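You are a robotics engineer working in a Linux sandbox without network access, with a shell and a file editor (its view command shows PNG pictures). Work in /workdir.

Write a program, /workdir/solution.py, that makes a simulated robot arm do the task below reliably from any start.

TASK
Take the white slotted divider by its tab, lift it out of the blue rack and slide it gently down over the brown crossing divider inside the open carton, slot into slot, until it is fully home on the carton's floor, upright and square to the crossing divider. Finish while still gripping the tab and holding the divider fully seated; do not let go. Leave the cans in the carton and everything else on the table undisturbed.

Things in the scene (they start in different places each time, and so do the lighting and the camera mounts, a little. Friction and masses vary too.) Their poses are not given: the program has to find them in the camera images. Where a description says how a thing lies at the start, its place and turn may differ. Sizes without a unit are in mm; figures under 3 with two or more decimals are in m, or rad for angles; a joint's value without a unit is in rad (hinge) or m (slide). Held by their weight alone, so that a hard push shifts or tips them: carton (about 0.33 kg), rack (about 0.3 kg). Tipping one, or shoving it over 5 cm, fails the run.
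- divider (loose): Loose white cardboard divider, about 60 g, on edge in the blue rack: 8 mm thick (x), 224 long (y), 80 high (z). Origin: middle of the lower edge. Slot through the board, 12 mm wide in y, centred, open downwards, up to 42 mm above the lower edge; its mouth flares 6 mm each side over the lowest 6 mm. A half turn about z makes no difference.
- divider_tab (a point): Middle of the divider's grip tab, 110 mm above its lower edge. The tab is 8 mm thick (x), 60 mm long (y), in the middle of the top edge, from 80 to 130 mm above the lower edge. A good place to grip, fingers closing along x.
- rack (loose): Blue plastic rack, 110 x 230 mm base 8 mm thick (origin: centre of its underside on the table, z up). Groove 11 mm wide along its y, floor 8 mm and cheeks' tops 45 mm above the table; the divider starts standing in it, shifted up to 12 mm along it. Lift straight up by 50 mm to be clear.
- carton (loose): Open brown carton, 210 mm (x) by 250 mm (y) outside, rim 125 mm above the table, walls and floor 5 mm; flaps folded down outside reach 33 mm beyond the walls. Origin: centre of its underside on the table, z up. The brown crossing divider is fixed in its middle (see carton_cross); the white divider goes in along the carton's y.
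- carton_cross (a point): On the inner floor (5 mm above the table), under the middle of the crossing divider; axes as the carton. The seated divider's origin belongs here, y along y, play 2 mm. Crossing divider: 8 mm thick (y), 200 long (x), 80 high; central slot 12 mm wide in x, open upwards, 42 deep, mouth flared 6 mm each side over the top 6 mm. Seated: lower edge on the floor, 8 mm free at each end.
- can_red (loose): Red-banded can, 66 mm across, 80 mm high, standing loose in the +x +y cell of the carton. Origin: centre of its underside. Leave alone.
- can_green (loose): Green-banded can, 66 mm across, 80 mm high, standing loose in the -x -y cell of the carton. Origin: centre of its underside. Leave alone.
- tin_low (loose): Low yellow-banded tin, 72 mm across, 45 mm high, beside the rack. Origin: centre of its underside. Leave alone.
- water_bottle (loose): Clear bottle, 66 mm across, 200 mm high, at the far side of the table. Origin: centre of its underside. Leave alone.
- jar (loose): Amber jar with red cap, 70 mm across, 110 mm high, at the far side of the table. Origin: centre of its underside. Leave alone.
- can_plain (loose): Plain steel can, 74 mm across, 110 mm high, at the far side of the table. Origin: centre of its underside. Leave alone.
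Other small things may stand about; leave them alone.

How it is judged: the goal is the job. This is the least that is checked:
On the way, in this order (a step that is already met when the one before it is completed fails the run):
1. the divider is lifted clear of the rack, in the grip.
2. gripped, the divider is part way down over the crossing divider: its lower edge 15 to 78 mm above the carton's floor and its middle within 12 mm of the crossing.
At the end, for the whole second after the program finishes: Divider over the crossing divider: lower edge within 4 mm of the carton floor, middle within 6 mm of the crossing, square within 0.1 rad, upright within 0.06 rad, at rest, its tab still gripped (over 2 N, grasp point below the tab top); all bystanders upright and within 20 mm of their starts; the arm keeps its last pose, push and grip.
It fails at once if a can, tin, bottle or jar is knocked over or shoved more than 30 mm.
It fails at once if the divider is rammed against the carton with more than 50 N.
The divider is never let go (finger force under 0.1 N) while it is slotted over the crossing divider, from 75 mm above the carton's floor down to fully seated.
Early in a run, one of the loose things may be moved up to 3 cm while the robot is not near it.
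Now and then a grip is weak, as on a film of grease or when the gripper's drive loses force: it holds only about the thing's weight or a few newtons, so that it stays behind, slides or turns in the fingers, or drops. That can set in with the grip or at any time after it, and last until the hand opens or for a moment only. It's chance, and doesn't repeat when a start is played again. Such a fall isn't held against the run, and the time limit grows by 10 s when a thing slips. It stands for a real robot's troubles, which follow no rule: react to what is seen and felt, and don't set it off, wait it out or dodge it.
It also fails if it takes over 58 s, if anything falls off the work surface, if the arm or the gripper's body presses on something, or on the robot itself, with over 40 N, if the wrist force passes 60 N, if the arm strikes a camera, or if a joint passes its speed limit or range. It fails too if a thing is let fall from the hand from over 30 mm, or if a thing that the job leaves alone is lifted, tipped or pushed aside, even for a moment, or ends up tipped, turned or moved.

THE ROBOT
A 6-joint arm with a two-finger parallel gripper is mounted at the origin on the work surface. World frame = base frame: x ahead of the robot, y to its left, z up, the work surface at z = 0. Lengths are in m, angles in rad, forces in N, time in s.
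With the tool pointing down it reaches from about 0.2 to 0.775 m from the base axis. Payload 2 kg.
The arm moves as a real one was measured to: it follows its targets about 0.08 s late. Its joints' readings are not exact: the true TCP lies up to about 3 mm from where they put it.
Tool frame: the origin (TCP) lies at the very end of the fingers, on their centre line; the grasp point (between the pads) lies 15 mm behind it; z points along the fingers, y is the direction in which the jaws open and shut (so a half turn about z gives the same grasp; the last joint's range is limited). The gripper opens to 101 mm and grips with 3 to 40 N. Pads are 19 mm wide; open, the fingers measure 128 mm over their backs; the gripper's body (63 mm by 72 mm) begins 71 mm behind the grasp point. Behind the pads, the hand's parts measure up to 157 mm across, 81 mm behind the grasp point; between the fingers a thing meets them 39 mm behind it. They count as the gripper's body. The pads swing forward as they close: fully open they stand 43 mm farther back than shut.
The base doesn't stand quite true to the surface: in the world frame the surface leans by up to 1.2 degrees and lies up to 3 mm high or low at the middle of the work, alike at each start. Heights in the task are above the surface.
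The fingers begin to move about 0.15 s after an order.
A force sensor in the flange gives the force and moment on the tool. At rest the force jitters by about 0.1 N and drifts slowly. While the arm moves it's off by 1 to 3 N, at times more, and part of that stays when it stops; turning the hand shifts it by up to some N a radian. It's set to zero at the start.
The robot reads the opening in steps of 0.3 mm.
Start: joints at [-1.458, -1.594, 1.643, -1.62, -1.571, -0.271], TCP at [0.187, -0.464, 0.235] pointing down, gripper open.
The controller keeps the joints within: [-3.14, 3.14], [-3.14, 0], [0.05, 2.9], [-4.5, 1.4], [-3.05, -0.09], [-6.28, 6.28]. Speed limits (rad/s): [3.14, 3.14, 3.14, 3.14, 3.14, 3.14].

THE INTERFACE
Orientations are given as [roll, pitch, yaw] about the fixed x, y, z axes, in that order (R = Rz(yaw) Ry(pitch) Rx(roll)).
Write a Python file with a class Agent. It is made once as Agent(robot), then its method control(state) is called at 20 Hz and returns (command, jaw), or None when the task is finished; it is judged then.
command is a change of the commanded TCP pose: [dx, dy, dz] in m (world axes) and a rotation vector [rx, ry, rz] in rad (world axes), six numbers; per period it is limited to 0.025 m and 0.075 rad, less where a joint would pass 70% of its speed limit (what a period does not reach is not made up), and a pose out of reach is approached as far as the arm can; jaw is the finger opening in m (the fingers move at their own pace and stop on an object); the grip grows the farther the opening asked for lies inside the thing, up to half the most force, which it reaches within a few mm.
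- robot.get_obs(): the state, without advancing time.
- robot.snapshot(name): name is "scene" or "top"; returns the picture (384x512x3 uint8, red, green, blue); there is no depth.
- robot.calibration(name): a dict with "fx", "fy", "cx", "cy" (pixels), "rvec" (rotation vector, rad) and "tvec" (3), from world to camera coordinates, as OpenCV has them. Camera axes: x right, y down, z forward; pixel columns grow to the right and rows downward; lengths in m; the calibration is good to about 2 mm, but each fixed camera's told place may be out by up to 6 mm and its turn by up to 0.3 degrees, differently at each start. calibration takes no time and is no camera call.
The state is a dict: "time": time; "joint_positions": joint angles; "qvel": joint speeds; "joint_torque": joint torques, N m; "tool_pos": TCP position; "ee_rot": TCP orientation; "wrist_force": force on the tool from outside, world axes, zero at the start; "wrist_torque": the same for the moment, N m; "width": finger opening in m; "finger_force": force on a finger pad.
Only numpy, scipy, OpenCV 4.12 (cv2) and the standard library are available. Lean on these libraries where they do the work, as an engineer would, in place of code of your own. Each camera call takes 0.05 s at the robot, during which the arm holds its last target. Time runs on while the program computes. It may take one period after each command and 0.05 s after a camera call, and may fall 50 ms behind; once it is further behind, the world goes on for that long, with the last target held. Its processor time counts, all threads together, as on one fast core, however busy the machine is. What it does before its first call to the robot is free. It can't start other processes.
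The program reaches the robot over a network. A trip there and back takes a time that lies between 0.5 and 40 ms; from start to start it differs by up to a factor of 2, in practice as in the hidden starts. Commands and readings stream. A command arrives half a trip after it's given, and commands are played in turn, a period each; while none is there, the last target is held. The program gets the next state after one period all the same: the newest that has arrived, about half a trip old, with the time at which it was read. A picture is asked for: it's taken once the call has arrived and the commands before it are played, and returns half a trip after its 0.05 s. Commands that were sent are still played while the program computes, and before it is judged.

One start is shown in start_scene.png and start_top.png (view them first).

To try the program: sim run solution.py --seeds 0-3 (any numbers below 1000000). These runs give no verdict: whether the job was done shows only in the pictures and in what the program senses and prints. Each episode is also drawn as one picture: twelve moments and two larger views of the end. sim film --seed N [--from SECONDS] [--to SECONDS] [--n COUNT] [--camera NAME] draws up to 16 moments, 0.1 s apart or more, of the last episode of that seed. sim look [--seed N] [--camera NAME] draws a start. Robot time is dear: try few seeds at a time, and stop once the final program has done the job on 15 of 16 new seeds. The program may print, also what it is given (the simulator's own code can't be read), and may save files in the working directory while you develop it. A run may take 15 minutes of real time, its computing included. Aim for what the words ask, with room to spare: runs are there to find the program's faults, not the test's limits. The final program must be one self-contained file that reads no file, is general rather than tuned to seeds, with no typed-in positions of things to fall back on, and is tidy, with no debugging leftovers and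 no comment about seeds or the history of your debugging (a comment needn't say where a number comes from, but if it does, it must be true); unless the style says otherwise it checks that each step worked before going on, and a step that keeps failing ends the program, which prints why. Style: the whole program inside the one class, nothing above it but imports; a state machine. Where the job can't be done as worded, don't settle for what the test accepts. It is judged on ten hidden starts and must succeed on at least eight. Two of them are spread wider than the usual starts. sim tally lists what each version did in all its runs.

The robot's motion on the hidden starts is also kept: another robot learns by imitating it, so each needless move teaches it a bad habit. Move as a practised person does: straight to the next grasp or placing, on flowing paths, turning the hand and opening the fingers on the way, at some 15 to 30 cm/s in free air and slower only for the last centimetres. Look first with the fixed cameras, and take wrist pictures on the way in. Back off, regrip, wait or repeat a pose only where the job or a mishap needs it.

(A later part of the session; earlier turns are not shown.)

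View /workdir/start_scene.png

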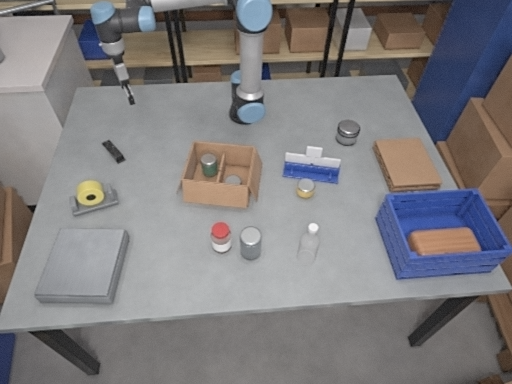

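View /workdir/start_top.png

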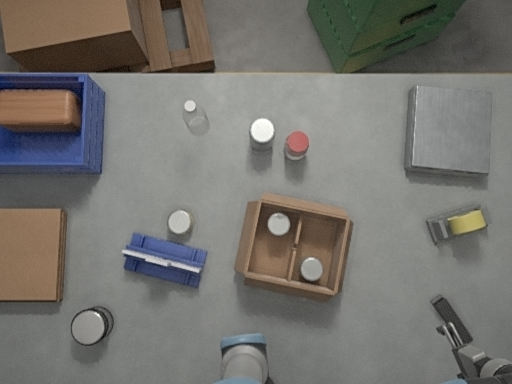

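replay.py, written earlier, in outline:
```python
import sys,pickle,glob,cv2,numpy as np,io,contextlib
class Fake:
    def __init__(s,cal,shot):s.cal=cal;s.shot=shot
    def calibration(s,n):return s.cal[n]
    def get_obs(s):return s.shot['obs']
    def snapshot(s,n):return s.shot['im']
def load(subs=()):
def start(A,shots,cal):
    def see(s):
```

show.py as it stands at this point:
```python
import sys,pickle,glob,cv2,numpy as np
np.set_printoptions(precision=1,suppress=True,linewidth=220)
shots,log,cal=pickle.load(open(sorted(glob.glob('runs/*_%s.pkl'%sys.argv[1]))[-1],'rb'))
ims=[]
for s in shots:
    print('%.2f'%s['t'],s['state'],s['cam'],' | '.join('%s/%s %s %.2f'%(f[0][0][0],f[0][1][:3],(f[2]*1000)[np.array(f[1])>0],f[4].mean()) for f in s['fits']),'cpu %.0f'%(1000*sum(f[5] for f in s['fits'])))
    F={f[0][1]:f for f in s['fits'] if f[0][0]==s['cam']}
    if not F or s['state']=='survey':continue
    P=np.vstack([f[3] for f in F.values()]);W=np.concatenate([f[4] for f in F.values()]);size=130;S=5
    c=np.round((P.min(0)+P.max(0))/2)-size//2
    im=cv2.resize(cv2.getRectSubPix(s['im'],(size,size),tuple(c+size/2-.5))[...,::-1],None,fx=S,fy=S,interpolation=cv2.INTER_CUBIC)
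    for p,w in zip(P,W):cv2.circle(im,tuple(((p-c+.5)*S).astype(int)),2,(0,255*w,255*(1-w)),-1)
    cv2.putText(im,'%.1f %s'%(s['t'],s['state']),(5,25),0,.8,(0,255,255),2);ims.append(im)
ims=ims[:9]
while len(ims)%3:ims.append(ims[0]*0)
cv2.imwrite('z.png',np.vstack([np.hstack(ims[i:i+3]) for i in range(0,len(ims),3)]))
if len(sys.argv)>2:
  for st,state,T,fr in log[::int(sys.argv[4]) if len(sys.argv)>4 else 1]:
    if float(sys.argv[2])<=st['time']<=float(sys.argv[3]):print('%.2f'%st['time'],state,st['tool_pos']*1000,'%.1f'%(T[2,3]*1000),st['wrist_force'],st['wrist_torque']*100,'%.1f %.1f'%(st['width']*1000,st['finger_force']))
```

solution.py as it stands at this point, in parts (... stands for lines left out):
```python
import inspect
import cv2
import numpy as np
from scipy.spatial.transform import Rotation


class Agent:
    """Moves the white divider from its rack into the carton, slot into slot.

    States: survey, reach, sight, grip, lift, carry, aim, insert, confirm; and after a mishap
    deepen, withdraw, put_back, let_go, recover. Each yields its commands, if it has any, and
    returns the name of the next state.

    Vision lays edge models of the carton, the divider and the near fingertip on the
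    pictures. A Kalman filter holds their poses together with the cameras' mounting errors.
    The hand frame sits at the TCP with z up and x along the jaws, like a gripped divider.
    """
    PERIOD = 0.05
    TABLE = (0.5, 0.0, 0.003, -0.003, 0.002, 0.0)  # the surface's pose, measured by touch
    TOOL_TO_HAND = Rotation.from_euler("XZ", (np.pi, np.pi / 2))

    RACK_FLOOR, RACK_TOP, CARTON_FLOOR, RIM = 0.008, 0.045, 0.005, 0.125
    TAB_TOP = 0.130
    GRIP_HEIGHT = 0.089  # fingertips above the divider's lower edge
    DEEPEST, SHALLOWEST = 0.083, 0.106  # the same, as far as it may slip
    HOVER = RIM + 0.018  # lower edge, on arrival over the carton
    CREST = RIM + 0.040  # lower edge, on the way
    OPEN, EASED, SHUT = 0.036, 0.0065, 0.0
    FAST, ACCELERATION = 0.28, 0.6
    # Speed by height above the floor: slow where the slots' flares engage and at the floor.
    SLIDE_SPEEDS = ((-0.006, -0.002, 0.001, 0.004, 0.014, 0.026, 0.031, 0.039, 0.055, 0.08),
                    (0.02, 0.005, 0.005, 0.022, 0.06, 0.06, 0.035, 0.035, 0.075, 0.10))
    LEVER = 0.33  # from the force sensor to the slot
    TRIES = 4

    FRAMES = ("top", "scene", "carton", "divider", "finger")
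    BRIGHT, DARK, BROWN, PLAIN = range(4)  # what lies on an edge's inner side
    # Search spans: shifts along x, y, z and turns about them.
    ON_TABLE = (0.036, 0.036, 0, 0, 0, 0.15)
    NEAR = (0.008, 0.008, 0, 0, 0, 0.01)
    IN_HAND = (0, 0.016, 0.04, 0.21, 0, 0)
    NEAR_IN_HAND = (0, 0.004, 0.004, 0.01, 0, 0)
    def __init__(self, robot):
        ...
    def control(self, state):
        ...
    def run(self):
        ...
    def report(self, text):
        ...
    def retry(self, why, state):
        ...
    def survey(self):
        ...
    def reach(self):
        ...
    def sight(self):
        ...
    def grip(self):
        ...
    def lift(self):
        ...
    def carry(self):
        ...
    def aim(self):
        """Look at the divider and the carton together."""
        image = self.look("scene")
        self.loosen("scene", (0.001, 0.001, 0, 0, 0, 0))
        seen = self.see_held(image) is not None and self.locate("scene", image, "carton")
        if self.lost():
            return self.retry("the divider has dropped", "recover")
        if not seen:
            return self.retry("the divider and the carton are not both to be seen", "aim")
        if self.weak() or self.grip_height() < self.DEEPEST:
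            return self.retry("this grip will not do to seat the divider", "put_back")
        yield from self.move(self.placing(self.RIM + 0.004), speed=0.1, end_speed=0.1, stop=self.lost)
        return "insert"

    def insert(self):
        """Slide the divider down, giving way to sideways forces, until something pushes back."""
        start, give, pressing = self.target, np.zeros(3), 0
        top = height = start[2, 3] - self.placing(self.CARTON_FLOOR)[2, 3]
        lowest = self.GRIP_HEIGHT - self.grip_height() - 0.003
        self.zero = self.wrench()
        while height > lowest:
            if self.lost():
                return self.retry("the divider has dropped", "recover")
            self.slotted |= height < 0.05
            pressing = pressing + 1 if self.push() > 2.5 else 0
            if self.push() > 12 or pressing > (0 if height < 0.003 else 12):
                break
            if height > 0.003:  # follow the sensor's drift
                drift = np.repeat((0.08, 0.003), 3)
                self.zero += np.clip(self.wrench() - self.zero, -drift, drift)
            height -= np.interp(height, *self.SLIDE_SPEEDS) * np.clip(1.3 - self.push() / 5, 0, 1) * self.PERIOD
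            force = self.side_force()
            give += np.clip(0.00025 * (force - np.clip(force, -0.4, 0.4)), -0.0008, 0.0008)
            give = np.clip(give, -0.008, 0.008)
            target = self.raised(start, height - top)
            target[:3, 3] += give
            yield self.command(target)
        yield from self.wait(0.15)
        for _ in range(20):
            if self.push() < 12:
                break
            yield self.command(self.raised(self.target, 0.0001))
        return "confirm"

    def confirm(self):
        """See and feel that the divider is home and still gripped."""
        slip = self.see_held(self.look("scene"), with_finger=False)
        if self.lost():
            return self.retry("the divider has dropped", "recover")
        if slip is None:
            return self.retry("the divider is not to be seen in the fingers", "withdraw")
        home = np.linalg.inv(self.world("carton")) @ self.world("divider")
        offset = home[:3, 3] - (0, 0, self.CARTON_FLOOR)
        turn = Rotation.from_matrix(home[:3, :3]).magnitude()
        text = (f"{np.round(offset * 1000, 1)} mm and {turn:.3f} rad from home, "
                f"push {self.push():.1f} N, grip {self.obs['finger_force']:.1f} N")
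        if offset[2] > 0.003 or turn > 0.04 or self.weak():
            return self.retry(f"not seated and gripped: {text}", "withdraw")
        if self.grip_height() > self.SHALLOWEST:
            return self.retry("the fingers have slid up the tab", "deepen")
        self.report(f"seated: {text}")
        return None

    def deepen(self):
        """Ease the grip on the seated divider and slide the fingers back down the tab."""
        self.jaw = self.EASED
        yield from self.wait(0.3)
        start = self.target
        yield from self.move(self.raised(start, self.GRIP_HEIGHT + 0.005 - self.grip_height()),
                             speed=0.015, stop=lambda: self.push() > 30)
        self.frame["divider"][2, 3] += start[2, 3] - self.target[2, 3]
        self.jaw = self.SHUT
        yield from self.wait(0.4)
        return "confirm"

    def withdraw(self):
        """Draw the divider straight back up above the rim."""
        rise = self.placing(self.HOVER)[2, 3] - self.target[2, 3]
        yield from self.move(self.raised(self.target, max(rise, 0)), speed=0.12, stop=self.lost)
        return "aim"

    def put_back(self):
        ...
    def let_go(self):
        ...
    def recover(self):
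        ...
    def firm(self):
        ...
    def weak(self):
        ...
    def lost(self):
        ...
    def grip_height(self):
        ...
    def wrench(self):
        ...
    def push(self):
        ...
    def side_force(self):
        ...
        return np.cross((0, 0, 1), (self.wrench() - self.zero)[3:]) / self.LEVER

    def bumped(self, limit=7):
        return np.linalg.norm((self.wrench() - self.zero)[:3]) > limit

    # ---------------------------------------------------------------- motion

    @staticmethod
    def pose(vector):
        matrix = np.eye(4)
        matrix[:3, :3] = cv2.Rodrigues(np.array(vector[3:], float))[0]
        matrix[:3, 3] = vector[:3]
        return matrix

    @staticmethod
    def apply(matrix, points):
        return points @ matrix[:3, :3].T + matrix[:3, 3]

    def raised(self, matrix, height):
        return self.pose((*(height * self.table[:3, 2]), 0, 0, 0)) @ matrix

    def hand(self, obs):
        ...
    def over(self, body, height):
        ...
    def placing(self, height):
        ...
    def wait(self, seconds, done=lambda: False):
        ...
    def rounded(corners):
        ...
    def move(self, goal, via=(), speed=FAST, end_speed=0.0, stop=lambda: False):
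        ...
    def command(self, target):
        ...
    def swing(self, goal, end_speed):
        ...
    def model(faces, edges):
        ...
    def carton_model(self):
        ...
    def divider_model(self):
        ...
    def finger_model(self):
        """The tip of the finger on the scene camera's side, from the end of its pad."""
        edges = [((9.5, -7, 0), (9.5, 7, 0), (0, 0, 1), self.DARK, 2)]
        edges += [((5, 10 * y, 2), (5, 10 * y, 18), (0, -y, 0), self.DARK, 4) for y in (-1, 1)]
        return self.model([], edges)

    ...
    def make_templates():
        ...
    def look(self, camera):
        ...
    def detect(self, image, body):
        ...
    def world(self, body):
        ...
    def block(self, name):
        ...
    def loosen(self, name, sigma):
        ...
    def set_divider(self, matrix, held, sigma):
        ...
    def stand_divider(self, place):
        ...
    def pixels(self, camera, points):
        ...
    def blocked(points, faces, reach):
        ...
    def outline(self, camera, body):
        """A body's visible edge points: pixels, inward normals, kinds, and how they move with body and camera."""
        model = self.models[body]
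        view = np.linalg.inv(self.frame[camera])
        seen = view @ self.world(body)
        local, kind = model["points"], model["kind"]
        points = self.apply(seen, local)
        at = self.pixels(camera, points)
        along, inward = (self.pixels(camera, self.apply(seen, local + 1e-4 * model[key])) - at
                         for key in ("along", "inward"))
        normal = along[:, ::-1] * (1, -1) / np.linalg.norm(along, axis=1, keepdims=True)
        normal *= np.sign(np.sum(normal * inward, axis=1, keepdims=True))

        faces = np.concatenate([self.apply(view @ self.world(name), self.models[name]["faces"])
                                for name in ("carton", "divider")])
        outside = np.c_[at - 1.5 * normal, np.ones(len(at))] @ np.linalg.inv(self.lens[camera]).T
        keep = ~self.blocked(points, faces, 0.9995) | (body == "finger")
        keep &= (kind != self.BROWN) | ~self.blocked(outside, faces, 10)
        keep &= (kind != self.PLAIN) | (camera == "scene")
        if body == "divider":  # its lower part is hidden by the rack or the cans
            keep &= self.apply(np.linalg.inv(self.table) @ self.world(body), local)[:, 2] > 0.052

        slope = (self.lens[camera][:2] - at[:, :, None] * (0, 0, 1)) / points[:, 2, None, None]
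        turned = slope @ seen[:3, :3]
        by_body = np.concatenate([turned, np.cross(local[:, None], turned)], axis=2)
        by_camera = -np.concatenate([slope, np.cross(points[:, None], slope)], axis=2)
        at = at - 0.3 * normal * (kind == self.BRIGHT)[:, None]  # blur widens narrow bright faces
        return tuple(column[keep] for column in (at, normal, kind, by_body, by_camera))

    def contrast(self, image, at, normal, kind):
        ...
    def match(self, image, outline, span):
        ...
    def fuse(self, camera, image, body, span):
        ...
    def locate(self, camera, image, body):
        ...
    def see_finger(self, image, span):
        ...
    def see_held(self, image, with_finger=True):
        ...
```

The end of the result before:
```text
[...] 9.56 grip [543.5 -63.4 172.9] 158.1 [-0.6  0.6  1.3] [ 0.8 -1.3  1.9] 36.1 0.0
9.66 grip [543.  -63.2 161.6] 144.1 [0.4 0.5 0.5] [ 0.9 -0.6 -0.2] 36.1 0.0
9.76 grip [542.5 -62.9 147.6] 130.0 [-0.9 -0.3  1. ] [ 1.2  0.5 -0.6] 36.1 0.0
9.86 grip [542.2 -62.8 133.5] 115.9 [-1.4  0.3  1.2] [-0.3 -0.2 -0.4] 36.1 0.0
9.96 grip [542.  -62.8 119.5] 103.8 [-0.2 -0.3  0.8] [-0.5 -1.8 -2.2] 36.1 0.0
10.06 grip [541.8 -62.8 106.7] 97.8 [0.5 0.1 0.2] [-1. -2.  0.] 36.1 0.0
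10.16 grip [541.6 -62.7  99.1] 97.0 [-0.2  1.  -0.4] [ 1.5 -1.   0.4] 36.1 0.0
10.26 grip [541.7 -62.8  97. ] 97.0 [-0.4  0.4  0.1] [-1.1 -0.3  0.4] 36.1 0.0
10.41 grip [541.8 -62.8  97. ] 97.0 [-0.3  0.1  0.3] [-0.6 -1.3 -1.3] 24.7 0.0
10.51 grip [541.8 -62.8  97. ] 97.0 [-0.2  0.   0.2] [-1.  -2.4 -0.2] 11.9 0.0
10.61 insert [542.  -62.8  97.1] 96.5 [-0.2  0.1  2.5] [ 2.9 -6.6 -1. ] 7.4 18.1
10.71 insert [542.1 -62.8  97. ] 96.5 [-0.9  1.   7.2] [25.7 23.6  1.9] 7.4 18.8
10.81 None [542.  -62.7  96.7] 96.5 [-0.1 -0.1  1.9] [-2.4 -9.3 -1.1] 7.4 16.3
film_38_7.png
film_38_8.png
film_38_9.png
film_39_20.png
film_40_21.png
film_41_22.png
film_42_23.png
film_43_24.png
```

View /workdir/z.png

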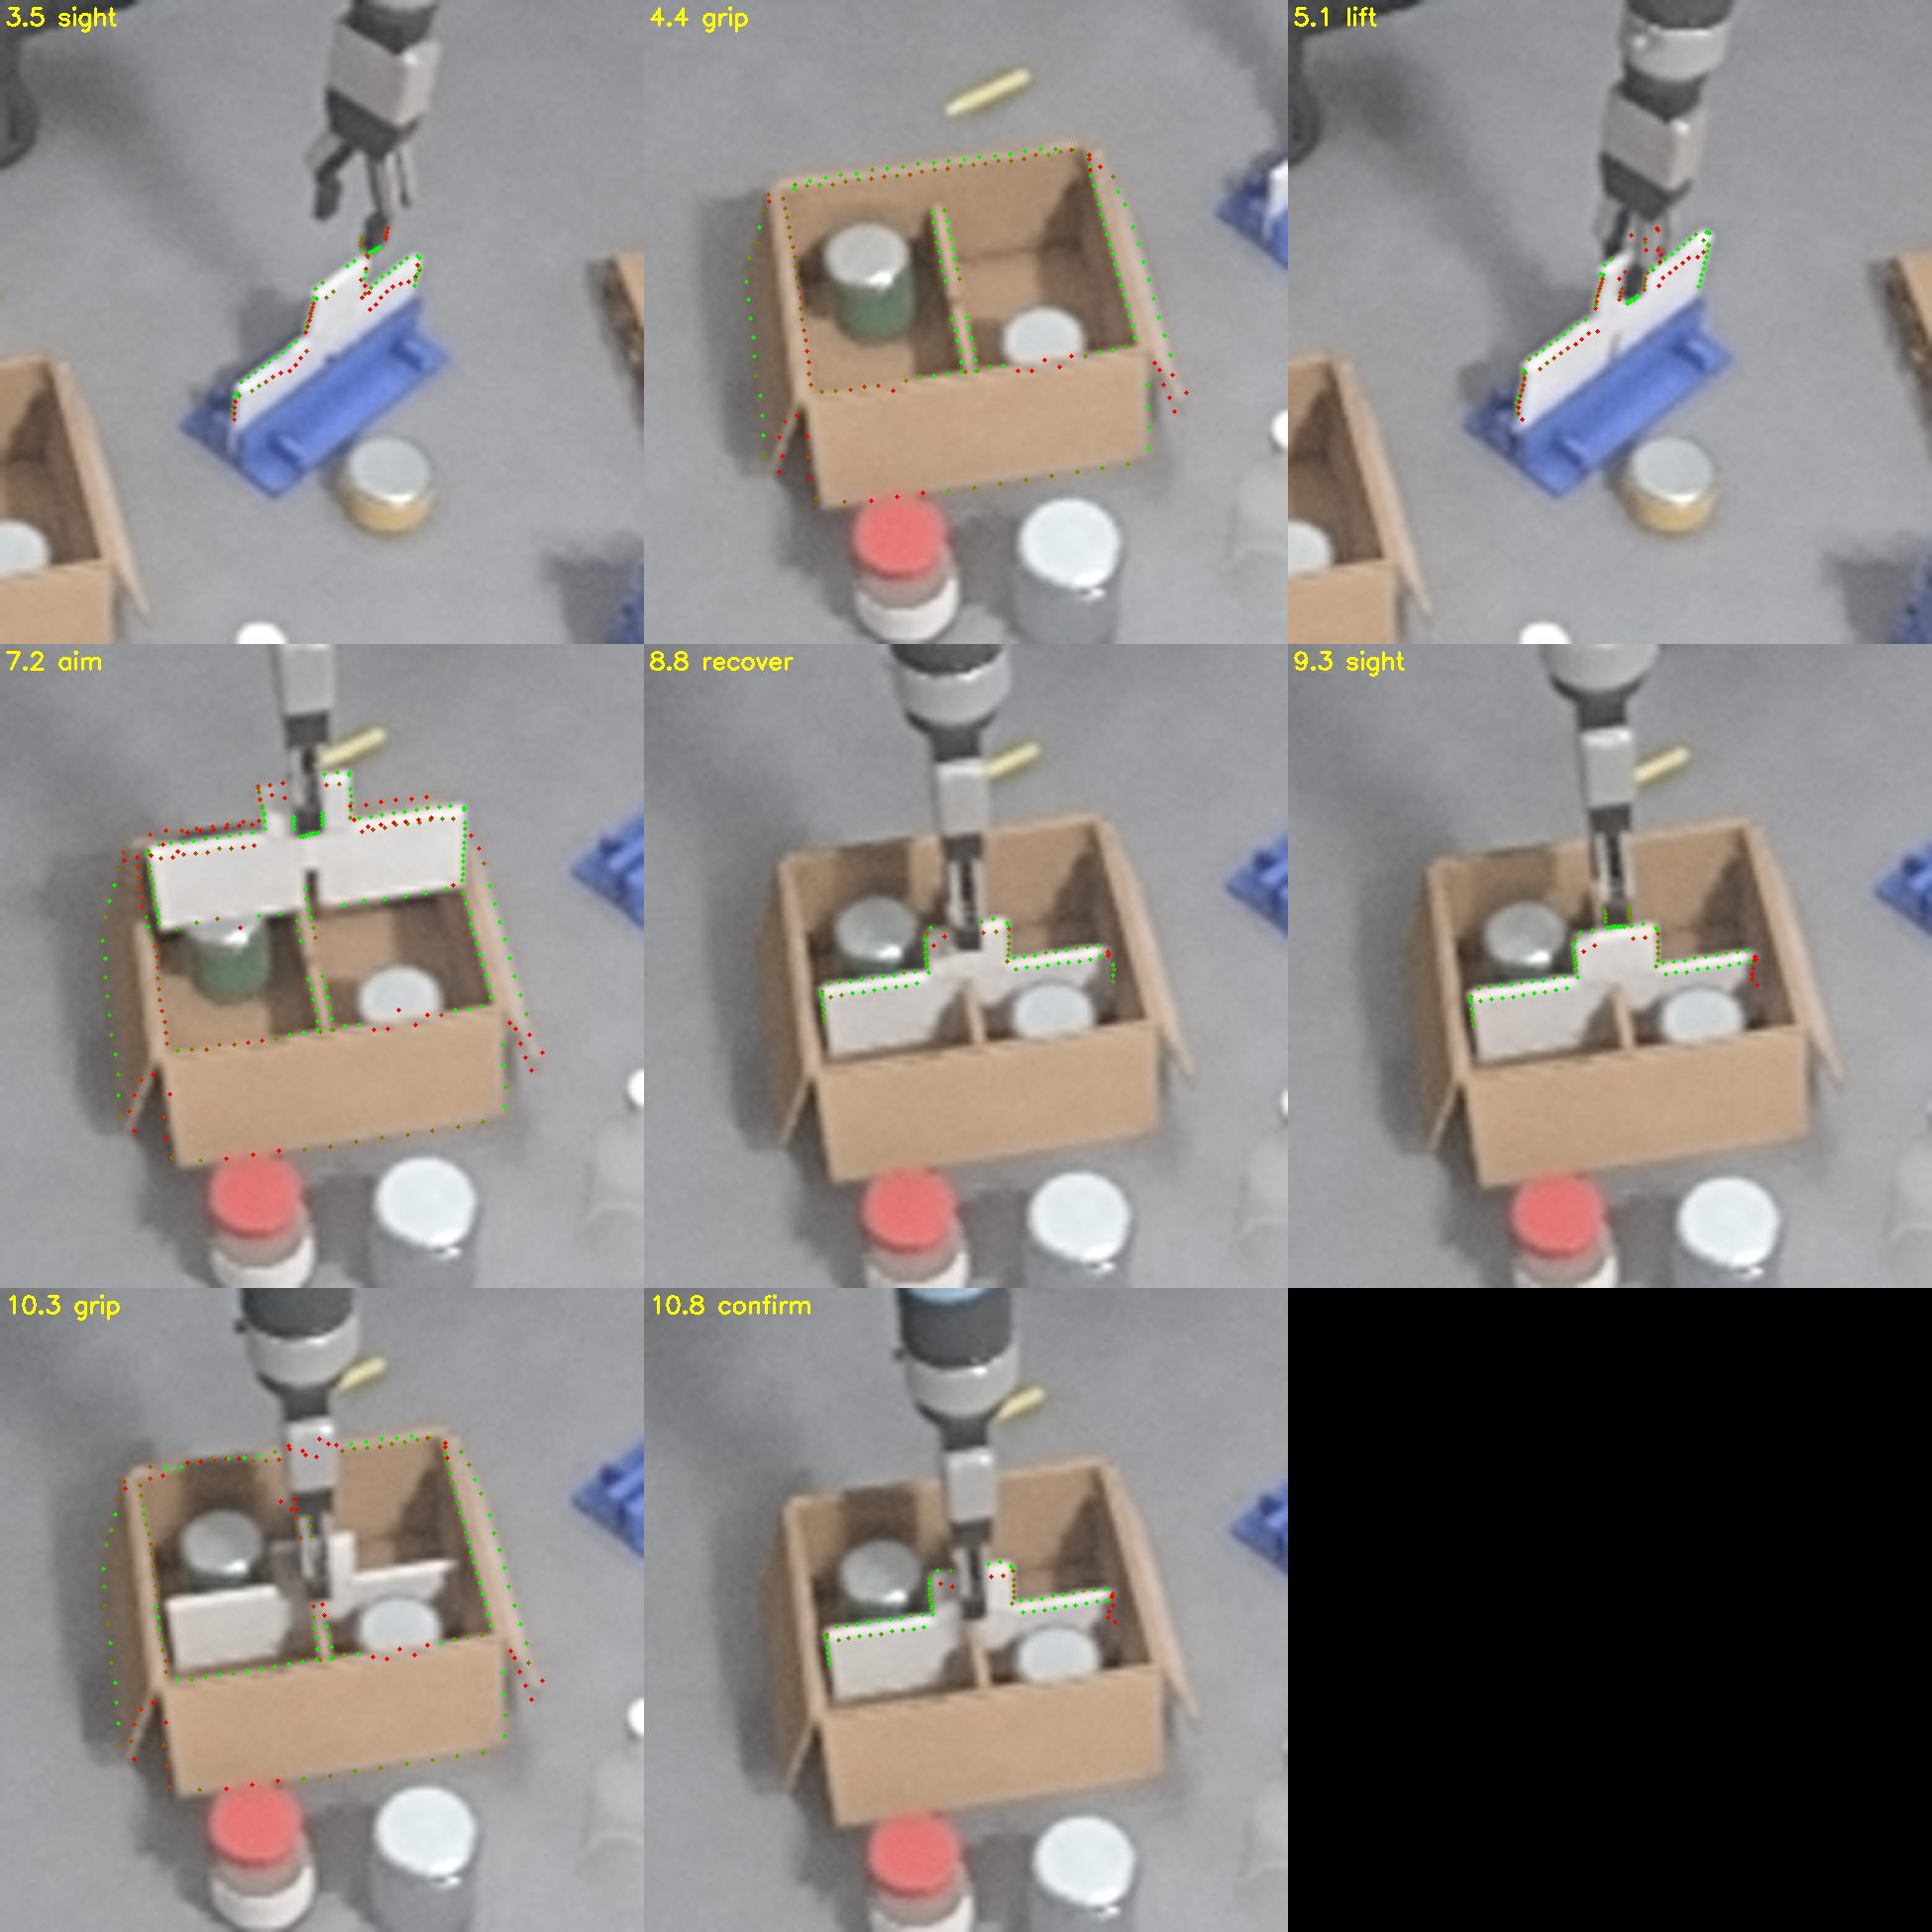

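```bash
cd /workdir; cat > r5.py <<'E'
from replay import *
import replay
for i,r in enumerate(RUNS):
    k=next(j for j,s in enumerate(r[1]) if s['state']=='aim');RUNS[i]=(r[0],r[1][:k+1],r[2],r[3])
run(load(),len(sys.argv)>1)
A=load();Q=[]
for f,shots,log,cal in RUNS:
    a,see=start(A,shots,cal);im=see(shots[2]);Q.append(a.match(im,a.outline('scene','finger'),(0,.016,.016,0,0,0))[2].mean()*100)
print(np.array(Q))
E
python3 r5.py v; python3 - <<'E'
s=open('solution.py').read()
def between(a,b,new):
    global s
    i=s.index(a);j=s.index(b,i);s=s[:i]+new+s[j:]
def rep(a,b):
    global s
    assert a in s,a
    s=s.replace(a,b)
between('    def deepen(','    def withdraw(','')
rep("deepen, withdraw,","withdraw,")
rep("OPEN, EASED, SHUT = 0.036, 0.0065, 0.0","OPEN, SHUT = 0.036, 0.0\n    SOUND_GRIP = 16.0  # a finger force below this means that the divider may slide")
rep("0.083, 0.106","0.083, 0.111")
rep("0.022, 0.06, 0.06, 0.035, 0.035, 0.075, 0.10","0.022, 0.05, 0.05, 0.035, 0.035, 0.075, 0.10")
rep('''        if self.weak() or self.grip_height() < self.DEEPEST:
''','''        # A shallow grip that is still slack mends itself: the fingers slide down the tab at the floor.
        slack = self.obs["finger_force"] < self.SOUND_GRIP and "confirm" not in self.failures
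        if self.weak() or self.grip_height() < self.DEEPEST or (self.grip_height() > self.SHALLOWEST and not slack):
''')
rep('''"the fingers have slid up the tab", "deepen"''','''"the fingers have slid up the tab", "withdraw"''')
rep("start, give, pressing = self.target, np.zeros(3), 0","start, give, pressing, wary = self.target, np.zeros(3), 0, False")
rep('''            height -= np.interp(height, *self.SLIDE_SPEEDS) * np.clip''','''            speed = np.interp(height, *self.SLIDE_SPEEDS)
            wary |= self.obs["finger_force"] < self.SOUND_GRIP
            if wary and height < 0.04:  # a divider that has slid meets the floor early
                speed = min(speed, 0.018)
            height -= speed * np.clip''')
between('''        yield from self.wait(0.15)
        for _ in range(20)''','''        return "confirm"''','''        for _ in range(4):
            ahead = self.obs["tool_pos"][2] - self.target[2, 3] if self.push() > 12 else 0.0
            yield self.command(self.raised(self.target, max(ahead, 0.0)))
''')
between('''        edges = [((9.5, -7''','''    @staticmethod
    def make_templates''','''        faces, edges = [], [((9.5, -7, 0), (9.5, 7, 0), (0, 0, 1), self.DARK, 2)]
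        for y in (-9.5, 9.5):
            faces.append(((1, y, 0), (9.5, y, 0), (1, y, 30)))
            edges += [((x, y, 2), (x, y, 18), (5 - x, -y, 0), self.DARK, 4) for x in (1, 9.5)]
        faces.append(((9.5, -9.5, 0), (9.5, 9.5, 0), (9.5, -9.5, 30)))
        return self.model(faces, edges)

''')
rep('''        keep &= (kind != self.BROWN) | ~self.blocked(outside, faces, 10)
''','''        keep &= (kind != self.BROWN) | ~self.blocked(outside, faces, 10)
        keep &= (kind != self.DARK) | ~self.blocked(outside, self.apply(seen, model["faces"]), 10)
''')
rep("at - 1.5 * normal","at - 0.8 * normal")
open('solution.py','w').write(s)
E
python3 r5.py v
```

```text
16601 [ 2.   1.7  1.3 -0.8  0.6  0.1 -1.4  nan  nan] close moment [ 0.6 24.8 -7.5 -0.8]
16594 [-3.1  2.4  1.4  1.2 -0.7  0.2 -1.7  nan  nan] close moment [ -1.9 168.1   0.4  -1.7]
16596 [ 2.7  2.6  0.7  1.1 -0.2 -0.  -0.9  nan  nan] close moment [ -0.5  39.2  -9.  -10.1]
16597 [ 0.7  0.7  1.7 -1.6 -0.9 -0.  -0.5  nan  nan] close moment [ 0.5 -0.5  1.7  3.8]
17739 [-2.7  1.5  1.7  0.6 -0.6  0.5  2.3  nan  nan] close moment [  0.1 -19.3  -4.   -0.4]
17742 [-0.9  0.5  1.6  0.9  0.9  0.1 -0.8  nan  nan] close moment [-2.3 -4.8 -6.2 -1.5]
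17768 [-0.7  0.9  1.3  0.3  0.4 -0.3  2.1  nan  nan] close moment [  0.4 -10.6  -5.8   2.2]
17821 [ 0.6  1.2  1.1  nan  nan  nan -2.2  nan  nan] close moment [ 0.8  2.3 -0.1  1.8]
19307 [-1.7  1.1  1.1 -0.9  0.3 -0.6  1.5  nan  nan] close moment [-0.6 15.7 -0.6  0.4]
19310 [-2.   1.3  1.2 -1.8  0.  -0.1 -1.9  nan  nan] close moment [ 0.8  7.4 -5.   2.4]
19948 [ 0.4  2.   1.7  0.2  0.9 -0.3  1.8  nan  nan] close moment [  2.1 -16.   -1.8   1.1]
19414 [-0.3  0.3  2.6  nan  nan  nan  5.2  nan  nan] close moment [12.3  8.2 -4.   0.9]
29127 [0.5 0.5 0.4 nan nan nan 1.1 nan nan] close moment [-0.1 -9.6 -6.9  1.2]
30366 [-0.2  0.5  1.6  nan  nan  nan -2.7  nan  nan] close moment [ 0.4  0.6 -5.1 -1.5]
31409 [-1.   1.2  1.2  nan  nan  nan  0.5  nan  nan] close moment [  1.3 -33.5  -3.8   1.8]
32602 [1.5 0.5 4.2 nan nan nan 1.4 nan nan] close moment [ -1.2  37.1 -12.8  -4.8]
_1443 [-0.3  1.3  0.9  nan  nan  nan -2.4  nan  nan] close moment [ 2.3 23.2  9.4  8.1]
mean [-0.3  1.2  1.5 -0.1  0.1 -0.   0.1  nan  nan] std [1.5 0.7 0.8 1.1 0.6 0.3 2.1 nan nan] max [3.1 2.6 4.2 1.8 0.9 0.6 5.2 nan nan]
[99.  84.5 80.7 86.8 66.9 78.4 78.1 91.9 85.3 87.  70.7 76.3 72.7 94.2 63.2 79.4 92.5]
16601 [ 1.9  1.6  1.1 -0.8  0.6  0.1 -1.6  nan  nan] close moment [ 0.6 24.8 -7.5 -0.8]
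16594 [-3.1  2.4  1.4  1.1 -0.8  0.2 -1.7  nan  nan] close moment [ -1.9 168.1   0.4  -1.7]
16596 [ 2.7  2.7  0.8  1.2 -0.2 -0.  -1.1  nan  nan] close moment [ -0.5  39.2  -9.  -10.1]
16597 [ 0.7  0.7  1.7 -1.6 -0.9 -0.  -0.5  nan  nan] close moment [ 0.5 -0.5  1.7  3.8]
17739 [-1.7  1.   2.4  0.7 -0.5  0.4  1.3  nan  nan] close moment [  0.1 -19.3  -4.   -0.4]
17742 [-0.9  0.5  1.8  0.7  0.9  0.1 -0.7  nan  nan] close moment [-2.3 -4.8 -6.2 -1.5]
17768 [-0.6  0.9  0.8  0.4  0.7 -0.3  1.8  nan  nan] close moment [  0.4 -10.6  -5.8   2.2]
17821 [ 0.6  1.2  1.1  nan  nan  nan -2.3  nan  nan] close moment [ 0.8  2.3 -0.1  1.8]
19307 [-1.7  1.1  1.1 -0.9  0.3 -0.6  1.5  nan  nan] close moment [-0.6 15.7 -0.6  0.4]
19310 [-2.   1.3  0.8 -1.7  0.  -0.  -1.8  nan  nan] close moment [ 0.8  7.4 -5.   2.4]
19948 [ 0.4  1.9  1.7  0.3  0.9 -0.3  1.8  nan  nan] close moment [  2.1 -16.   -1.8   1.1]
19414 [-0.3  0.3  2.5  nan  nan  nan  5.   nan  nan] close moment [12.3  8.2 -4.   0.9]
29127 [0.5 0.5 0.7 nan nan nan 0.7 nan nan] close moment [-0.1 -9.6 -6.9  1.2]
30366 [-0.3  0.5  1.3  nan  nan  nan -2.9  nan  nan] close moment [ 0.4  0.6 -5.1 -1.5]
31409 [-0.3  1.1  1.3  nan  nan  nan -0.1  nan  nan] close moment [  1.3 -33.5  -3.8   1.8]
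32602 [1.6 0.4 4.2 nan nan nan 1.2 nan nan] close moment [ -1.2  37.1 -12.8  -4.8]
_1443 [-0.4  1.3  1.   nan  nan  nan -2.3  nan  nan] close moment [ 2.3 23.2  9.4  8.1]
mean [-0.2  1.1  1.5 -0.1  0.1 -0.1 -0.1  nan  nan] std [1.4 0.7 0.9 1.  0.7 0.3 2.  nan nan] max [3.1 2.7 4.2 1.7 0.9 0.6 5.  nan nan]
[80.3 91.4 81.8 77.9 76.3 74.3 80.1 71.6 78.2 92.9 88.9 82.6 89.6 84.1 98.7 79.1 84.2]
/workdir/replay.py:51: RuntimeWarning: Mean of empty slice
  out=np.array(out);print('mean',np.nanmean(out,0),'std',np.nanstd(out,0),'max',np.nanmax(abs(out),0))
numpy/lib/_nanfunctions_impl.py:2015: RuntimeWarning: Degrees of freedom <= 0 for slice.
  var = nanvar(a, axis=axis, dtype=dtype, out=out, ddof=ddof,
/workdir/replay.py:51: RuntimeWarning: All-NaN slice encountered
  out=np.array(out);print('mean',np.nanmean(out,0),'std',np.nanstd(out,0),'max',np.nanmax(abs(out),0))
/workdir/replay.py:51: RuntimeWarning: Mean of empty slice
  out=np.array(out);print('mean',np.nanmean(out,0),'std',np.nanstd(out,0),'max',np.nanmax(abs(out),0))
numpy/lib/_nanfunctions_impl.py:2015: RuntimeWarning: Degrees of freedom <= 0 for slice.
  var = nanvar(a, axis=axis, dtype=dtype, out=out, ddof=ddof,
/workdir/replay.py:51: RuntimeWarning: All-NaN slice encountered
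  out=np.array(out);print('mean',np.nanmean(out,0),'std',np.nanstd(out,0),'max',np.nanmax(abs(out),0))
```

```bash
cd /workdir; python3 show.py 32602 | head -8; cat solution.py devtail.py > dev.py; sim run dev.py --seeds 30-37 | grep -v drawn; sim tally | tail -2; sed -n 1,300p solution.py
```

```text
0.00 survey top  cpu 0
0.05 survey scene t/car [ -2.4   0.5 -15.2] 0.72 | t/car [-0.1  0.   0.1] 0.73 | s/car [-1.   5.   4.6] 0.59 | t/div [ 1.1  5.9 23.1] 0.87 | t/div [ 0.  -0.1 -0. ] 0.88 | s/div [-0.3  0.8  2.4] 0.72 cpu 36
1.77 sight scene s/fin [ 0.4 -1.3] 0.79 | s/div [-0.1  0.2  1.9] 0.70 | s/div [-0.1  0.2  1.9] 0.70 cpu 8
2.68 grip scene s/car [-0.   0.   2.7] 0.60 | s/car [-0.   0.   2.7] 0.60 cpu 16
3.43 lift scene s/fin [0.9 4. ] 0.92 | s/div [-0.  -0.5 -0.3] 0.62 | s/div [-0.  -0.5 -0.3] 0.62 | s/div [-0.  -0.5 -0.3] 0.62 cpu 4
5.78 aim scene s/fin [1.4 1.4] 0.91 | s/div [-0.8 -4.2  1.4] 0.78 | s/div [-0.8 -4.2  1.4] 0.78 | s/div [-0. -0.  0.] 0.78 | s/car [ 0.6 -0.4 -4.5] 0.47 | s/car [-0.3 -0.5  0.3] 0.47 cpu 20
9.68 sight scene s/fin [-0.8  0.4] 0.90 | s/div [1.4 1.  1.1] 0.65 | s/div [1.4 1.  1.1] 0.65 cpu 7
10.04 grip scene s/car [ 0.9 -0.2  0.8] 0.60 | s/car [ 0.9 -0.2  0.8] 0.60 cpu 20
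seed 30: ran (10.69 s, 0.12 s of it while the program computed)
  peaks (forces smoothed over 0.04 s; joint_speed as a share of its limit): {'wrist_N': 7.49, 'joint_speed': 0.38}
  printed:
      9.4 s confirm: seated: [ 0.3 -0.3  0.3] mm and 0.002 rad from home, push 7.9 N, grip 19.1 N
    log 2736
seed 31: ran (11.2 s, 0.13 s of it while the program computed)
  peaks (forces smoothed over 0.04 s; joint_speed as a share of its limit): {'wrist_N': 7.38, 'joint_speed': 0.42}
  printed:
      9.9 s confirm: seated: [0.2 0.2 0.5] mm and 0.001 rad from home, push 7.5 N, grip 18.1 N
    log 2737
seed 32: ran (11.74 s, 0.13 s of it while the program computed)
  peaks (forces smoothed over 0.04 s; joint_speed as a share of its limit): {'wrist_N': 10.57, 'joint_speed': 0.25}
  printed:
     10.4 s confirm: seated: [ 0.4 -1.7  1.8] mm and 0.003 rad from home, push 10.4 N, grip 18.6 N
    log 2739
seed 33: ran (10.85 s, 0.13 s of it while the program computed)
  peaks (forces smoothed over 0.04 s; joint_speed as a share of its limit): {'wrist_N': 4.09, 'joint_speed': 0.25}
  printed:
      9.6 s confirm: seated: [ 0.1 -0.4  0.3] mm and 0.002 rad from home, push 4.3 N, grip 18.7 N
    log 2741
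seed 34: ran (10.57 s, 0.12 s of it while the program computed)
  peaks (forces smoothed over 0.04 s; joint_speed as a share of its limit): {'wrist_N': 6.71, 'joint_speed': 0.29}
  printed:
      9.3 s confirm: seated: [-0.1 -0.2 -0.2] mm and 0.001 rad from home, push 7.0 N, grip 18.3 N
    log 4757
seed 35: ran (11.02 s, 0.11 s of it while the program computed)
  peaks (forces smoothed over 0.04 s; joint_speed as a share of its limit): {'wrist_N': 6.54, 'joint_speed': 0.24}
  printed:
      9.7 s confirm: seated: [0.2 0.9 0.1] mm and 0.001 rad from home, push 6.5 N, grip 18.8 N
    log 4809
seed 36: ran (10.22 s, 0.12 s of it while the program computed)
  peaks (forces smoothed over 0.04 s; joint_speed as a share of its limit): {'wrist_N': 4.05, 'joint_speed': 0.27}
  printed:
      8.9 s confirm: seated: [-0.1  0.1 -0.2] mm and 0.001 rad from home, push 4.8 N, grip 18.3 N
    log 4812
seed 37: ran (11.34 s, 0.12 s of it while the program computed)
  peaks (forces smoothed over 0.04 s; joint_speed as a share of its limit): {'wrist_N': 9.87, 'joint_speed': 0.44}
  printed:
     10.0 s confirm: seated: [ 0.2  1.1 -0.3] mm and 0.001 rad from home, push 10.4 N, grip 18.4 N
    log 4874
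8 run
version 11, dev.py: 8 runs, on seeds 30-37; peak wrist force 11 N, highest fall 0 mm, largest shift of a thing to be left alone 4 mm
The program as it stands hasn't run.
import inspect

import cv2
import numpy as np
from scipy.spatial.transform import Rotation


class Agent:
    """Moves the white divider from its rack into the carton, slot into slot.

    States: survey, reach, sight, grip, lift, carry, aim, insert, confirm; and after a mishap
    withdraw, put_back, let_go, recover. Each yields its commands, if it has any, and
    returns the name of the next state.

    Vision lays edge models of the carton, the divider and the near fingertip on the
    pictures. A Kalman filter holds their poses together with the cameras' mounting errors.
    The hand frame sits at the TCP with z up and x along the jaws, like a gripped divider.
    """

    PERIOD = 0.05
    TABLE = (0.5, 0.0, 0.003, -0.003, 0.002, 0.0)  # the surface's pose, measured by touch
    TOOL_TO_HAND = Rotation.from_euler("XZ", (np.pi, np.pi / 2))

    RACK_FLOOR, RACK_TOP, CARTON_FLOOR, RIM = 0.008, 0.045, 0.005, 0.125
    TAB_TOP = 0.130
    GRIP_HEIGHT = 0.089  # fingertips above the divider's lower edge
    DEEPEST, SHALLOWEST = 0.083, 0.111  # the same, as far as it may slip
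    HOVER = RIM + 0.018  # lower edge, on arrival over the carton
    CREST = RIM + 0.040  # lower edge, on the way
    OPEN, SHUT = 0.036, 0.0
    SOUND_GRIP = 16.0  # a finger force below this means that the divider may slide
    FAST, ACCELERATION = 0.28, 0.6
    # Speed by height above the floor: slow where the slots' flares engage and at the floor.
    SLIDE_SPEEDS = ((-0.006, -0.002, 0.001, 0.004, 0.014, 0.026, 0.031, 0.039, 0.055, 0.08),
                    (0.02, 0.005, 0.005, 0.022, 0.05, 0.05, 0.035, 0.035, 0.075, 0.10))
    LEVER = 0.33  # from the force sensor to the slot
    TRIES = 4

    FRAMES = ("top", "scene", "carton", "divider", "finger")
    BRIGHT, DARK, BROWN, PLAIN = range(4)  # what lies on an edge's inner side
    # Search spans: shifts along x, y, z and turns about them.
    ON_TABLE = (0.036, 0.036, 0, 0, 0, 0.15)
    NEAR = (0.008, 0.008, 0, 0, 0, 0.01)
    IN_HAND = (0, 0.016, 0.04, 0.21, 0, 0)
    NEAR_IN_HAND = (0, 0.004, 0.004, 0.01, 0, 0)

    def __init__(self, robot):
        cv2.setNumThreads(1)
        self.robot = robot
        self.models = {"carton": self.carton_model(), "divider": self.divider_model(),
                       "finger": self.finger_model()}
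        self.templates = self.make_templates()
        self.table = self.pose(self.TABLE)
        self.frame = {name: np.eye(4) for name in self.FRAMES}
        self.cov = np.zeros((30, 30))
        self.lens = {}
        for name in ("top", "scene"):
            c = robot.calibration(name)
            self.lens[name] = np.array([[c["fx"], 0, c["cx"]], [0, c["fy"], c["cy"]], [0, 0, 1]])
            self.frame[name] = np.linalg.inv(self.pose(np.r_[c["tvec"], c["rvec"]]))
            self.loosen(name, (0.003,) * 3 + (0.003,) * 3)
        self.loosen("finger", (0.0003, 0.001, 0.0007, 0, 0, 0))
        self.obs = robot.get_obs()
        self.target = self.hand(self.obs)  # commanded hand pose
        self.pictured = self.target  # hand pose in the latest picture
        self.speed = 0.0
        self.jaw = self.OPEN
        self.held = False
        self.rack = None  # the divider's pose in the rack when it was gripped
        self.slotted = False  # the divider has been guided onto the crossing divider
        self.zero = self.wrench()
        self.failures = {}
        self.state = "survey"
        self.steps = self.run()

    def control(self, state):
        self.obs = state
        command = next(self.steps, None)
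        return None if command is None else (command, self.jaw)

    def run(self):
        while self.state is not None:
            outcome = getattr(self, self.state)()
            self.state = (yield from outcome) if inspect.isgenerator(outcome) else outcome

    def report(self, text):
        print(f"{self.obs['time']:5.1f} s {self.state}: {text}")

    def retry(self, why, state):
        """The state that deals with a failed step, or None when the step keeps failing."""
        self.failures[self.state] = self.failures.get(self.state, 0) + 1
        if self.failures[self.state] >= self.TRIES:
            self.report(f"giving up, {why}")
            return None
        self.report(why)
        return state

    # ---------------------------------------------------------------- states

    def survey(self):
        """Find the carton and the divider with both cameras."""
        top, scene = self.look("top"), self.look("scene")
        for body, height in (("carton", 0.0), ("divider", self.RACK_FLOOR)):
            x, y, yaw = self.detect(top, body)
            self.frame[body] = self.pose((x, y, height, 0, 0, yaw))
        for body in ("carton", "divider"):
            self.loosen(body, (0, 0, 0.0005, 0.001, 0.001, 0))
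            if not (self.locate("top", top, body) and self.fuse("scene", scene, body, (0.024, 0.024, 0, 0, 0, 0.01))):
                yield from self.wait(0.3)
                return self.retry(f"the {body} is not to be seen", "survey")
        return "reach"

    def reach(self):
        """Fly to just above the tab."""
        goal = self.over("divider", self.TAB_TOP + 0.04)
        away = np.linalg.norm(goal[:2, 3] - self.target[:2, 3])
        via = [self.raised(goal, min(0.04, away / 4))]
        if self.target[2, 3] < goal[2, 3]:
            via.insert(0, self.raised(self.target, via[0][2, 3] - self.target[2, 3]))
        yield from self.move(goal, via, end_speed=0.04)
        return "sight"

    def sight(self):
        """Look at the fingers and the divider together."""
        image = self.look("scene")
        if self.see_finger(image, 0.016) and self.locate("scene", image, "divider"):
            return "grip"
        return self.retry("the fingers and the divider are not both to be seen", "reach")

    def grip(self):
        """Lower the fingers on either side of the tab and close them."""
        goal, gate = self.over("divider", self.GRIP_HEIGHT), self.over("divider", self.TAB_TOP + 0.015)
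        self.zero = self.wrench()
        via = [gate] if self.target[2, 3] > gate[2, 3] else []
        if not via and np.linalg.norm(goal[:2, 3] - self.target[:2, 3]) > 0.012:
            return self.retry("the tab is not between the fingers", "reach")
        if not (yield from self.move(goal, via, speed=0.14, stop=self.bumped)):
            return self.retry("the fingers landed on something", "reach")
        self.jaw = self.SHUT
        yield from self.wait(0.1)
        self.locate("scene", self.look("scene"), "carton")
        yield from self.wait(0.9, self.firm)
        if not self.firm():
            return self.retry("no firm grip on the tab", "let_go")
        in_hand = np.linalg.inv(self.target) @ self.world("divider")
        self.set_divider(self.pose((0, *in_hand[1:3, 3], 0, 0, 0)), True, (0, 0.001, 0.0005, 0.003, 0, 0.002))
        if np.linalg.norm(self.target[:2, 3] - self.world("carton")[:2, 3]) < 0.03:
            return "insert" if self.slotted else "withdraw"
        self.rack = self.target @ self.frame["divider"]
        return "lift"

    def lift(self):
        """Lift straight up, and see that the divider follows before it leaves the groove."""
        start = self.target
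        yield from self.move(self.raised(start, 0.032), speed=0.09, end_speed=0.07, stop=lambda: not self.firm())
        slip = self.see_held(self.look("scene"))
        if slip is None or slip > 0.005 or not self.firm():
            return self.retry("the grip does not hold", "recover" if self.lost() else "put_back")
        yield from self.move(self.raised(start, 0.05), speed=0.15, end_speed=0.15)
        return "carry"

    def carry(self):
        """Swing over to just above the carton's rim."""
        arrived = yield from self.swing(self.placing(self.HOVER), 0.04)
        if self.lost():
            return self.retry("the divider has dropped", "recover")
        if not arrived:
            self.see_held(self.look("scene"))
            return self.retry("the divider brushed against something", "carry")
        return "aim"

    def aim(self):
        """Look at the divider and the carton together."""
        image = self.look("scene")
        self.loosen("scene", (0.001, 0.001, 0, 0, 0, 0))
        seen = self.see_held(image) is not None and self.locate("scene", image, "carton")
        if self.lost():
            return self.retry("the divider has dropped", "recover")
        if not seen:
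            return self.retry("the divider and the carton are not both to be seen", "aim")
        # A shallow grip that is still slack mends itself: the fingers slide down the tab at the floor.
        slack = self.obs["finger_force"] < self.SOUND_GRIP and "confirm" not in self.failures
        if self.weak() or self.grip_height() < self.DEEPEST or (self.grip_height() > self.SHALLOWEST and not slack):
            return self.retry("this grip will not do to seat the divider", "put_back")
        yield from self.move(self.placing(self.RIM + 0.004), speed=0.1, end_speed=0.1, stop=self.lost)
        return "insert"

    def insert(self):
        """Slide the divider down, giving way to sideways forces, until something pushes back."""
        start, give, pressing, wary = self.target, np.zeros(3), 0, False
        top = height = start[2, 3] - self.placing(self.CARTON_FLOOR)[2, 3]
        lowest = self.GRIP_HEIGHT - self.grip_height() - 0.003
        self.zero = self.wrench()
        while height > lowest:
            if self.lost():
                return self.retry("the divider has dropped", "recover")
            self.slotted |= height < 0.05
            pressing = pressing + 1 if self.push() > 2.5 else 0
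            if self.push() > 12 or pressing > (0 if height < 0.003 else 12):
                break
            if height > 0.003:  # follow the sensor's drift
                drift = np.repeat((0.08, 0.003), 3)
                self.zero += np.clip(self.wrench() - self.zero, -drift, drift)
            speed = np.interp(height, *self.SLIDE_SPEEDS)
            wary |= self.obs["finger_force"] < self.SOUND_GRIP
            if wary and height < 0.04:  # a divider that has slid meets the floor early
                speed = min(speed, 0.018)
            height -= speed * np.clip(1.3 - self.push() / 5, 0, 1) * self.PERIOD
            force = self.side_force()
            give += np.clip(0.00025 * (force - np.clip(force, -0.4, 0.4)), -0.0008, 0.0008)
            give = np.clip(give, -0.008, 0.008)
            target = self.raised(start, height - top)
            target[:3, 3] += give
            yield self.command(target)
        for _ in range(4):
            ahead = self.obs["tool_pos"][2] - self.target[2, 3] if self.push() > 12 else 0.0
            yield self.command(self.raised(self.target, max(ahead, 0.0)))
        return "confirm"

    def confirm(self):
        """See and feel that the divider is home and still gripped."""
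        slip = self.see_held(self.look("scene"), with_finger=False)
        if self.lost():
            return self.retry("the divider has dropped", "recover")
        if slip is None:
            return self.retry("the divider is not to be seen in the fingers", "withdraw")
        home = np.linalg.inv(self.world("carton")) @ self.world("divider")
        offset = home[:3, 3] - (0, 0, self.CARTON_FLOOR)
        turn = Rotation.from_matrix(home[:3, :3]).magnitude()
        text = (f"{np.round(offset * 1000, 1)} mm and {turn:.3f} rad from home, "
                f"push {self.push():.1f} N, grip {self.obs['finger_force']:.1f} N")
        if offset[2] > 0.003 or turn > 0.04 or self.weak():
            return self.retry(f"not seated and gripped: {text}", "withdraw")
        if self.grip_height() > self.SHALLOWEST:
            return self.retry("the fingers have slid up the tab", "withdraw")
        self.report(f"seated: {text}")
        return None

    def withdraw(self):
        """Draw the divider straight back up above the rim."""
        rise = self.placing(self.HOVER)[2, 3] - self.target[2, 3]
        yield from self.move(self.raised(self.target, max(rise, 0)), speed=0.12, stop=self.lost)
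        return "aim"

    def put_back(self):
        """Stand the divider in the rack again, for a fresh grip."""
        aside = (0, 0.0012, -0.0012, 0)[self.failures.get("put_back", 0) % 4]
        goal = self.rack @ self.pose((aside, 0, 0.001, 0, 0, 0)) @ np.linalg.inv(self.frame["divider"])
        groove = self.RACK_TOP - self.RACK_FLOOR
        if np.linalg.norm(goal[:2, 3] - self.target[:2, 3]) > 0.03:
            yield from self.swing(self.raised(goal, groove + 0.008), 0.03)
        elif self.target[2, 3] - goal[2, 3] > groove - 0.004 and aside:
            yield from self.move(self.raised(goal, groove + 0.005), speed=0.05)
        self.zero = self.wrench()
        yield from self.move(goal, speed=0.04, stop=lambda: self.bumped() or self.lost())
        if self.lost():
            return self.retry("the divider has dropped", "recover")
        if self.target[2, 3] - goal[2, 3] > groove - 0.012:
            yield from self.move(self.raised(self.target, 0.01), speed=0.05)
            return self.retry("the divider missed the rack's groove", "put_back")
        self.stand_divider(self.rack)
        return "let_go"

    def let_go(self):
        """Open the fingers around the standing divider."""
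        self.jaw = self.OPEN
        yield from self.wait(0.8, lambda: self.obs["width"] > self.OPEN - 0.001)
        return "sight"

    def recover(self):
        """Look for the dropped divider where it can be gripped again: in the rack or in the carton."""
        self.jaw = self.OPEN
        yield from self.wait(0.5)
        image = self.look("scene")
        for place in (self.rack, self.over("carton", self.CARTON_FLOOR)):
            self.stand_divider(place)
            if self.match(image, self.outline("scene", "divider"), self.NEAR)[2].mean() > 0.46:
                return "reach"
        return self.retry("the divider stands neither in the rack nor in the carton", "recover")

    # ---------------------------------------------------------------- touch

    def firm(self):
        return 0.005 < self.obs["width"] < 0.011 and self.obs["finger_force"] > 10

    def weak(self):
        return self.obs["finger_force"] < 2.3

    def lost(self):
        return self.obs["width"] < 0.004

    def grip_height(self):
        return -np.dot(self.frame["divider"][:3, 2], self.frame["divider"][:3, 3])

    def wrench(self):
        return np.r_[self.obs["wrist_force"], self.obs["wrist_torque"]]

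    def push(self):
        return (self.wrench() - self.zero)[2]
```

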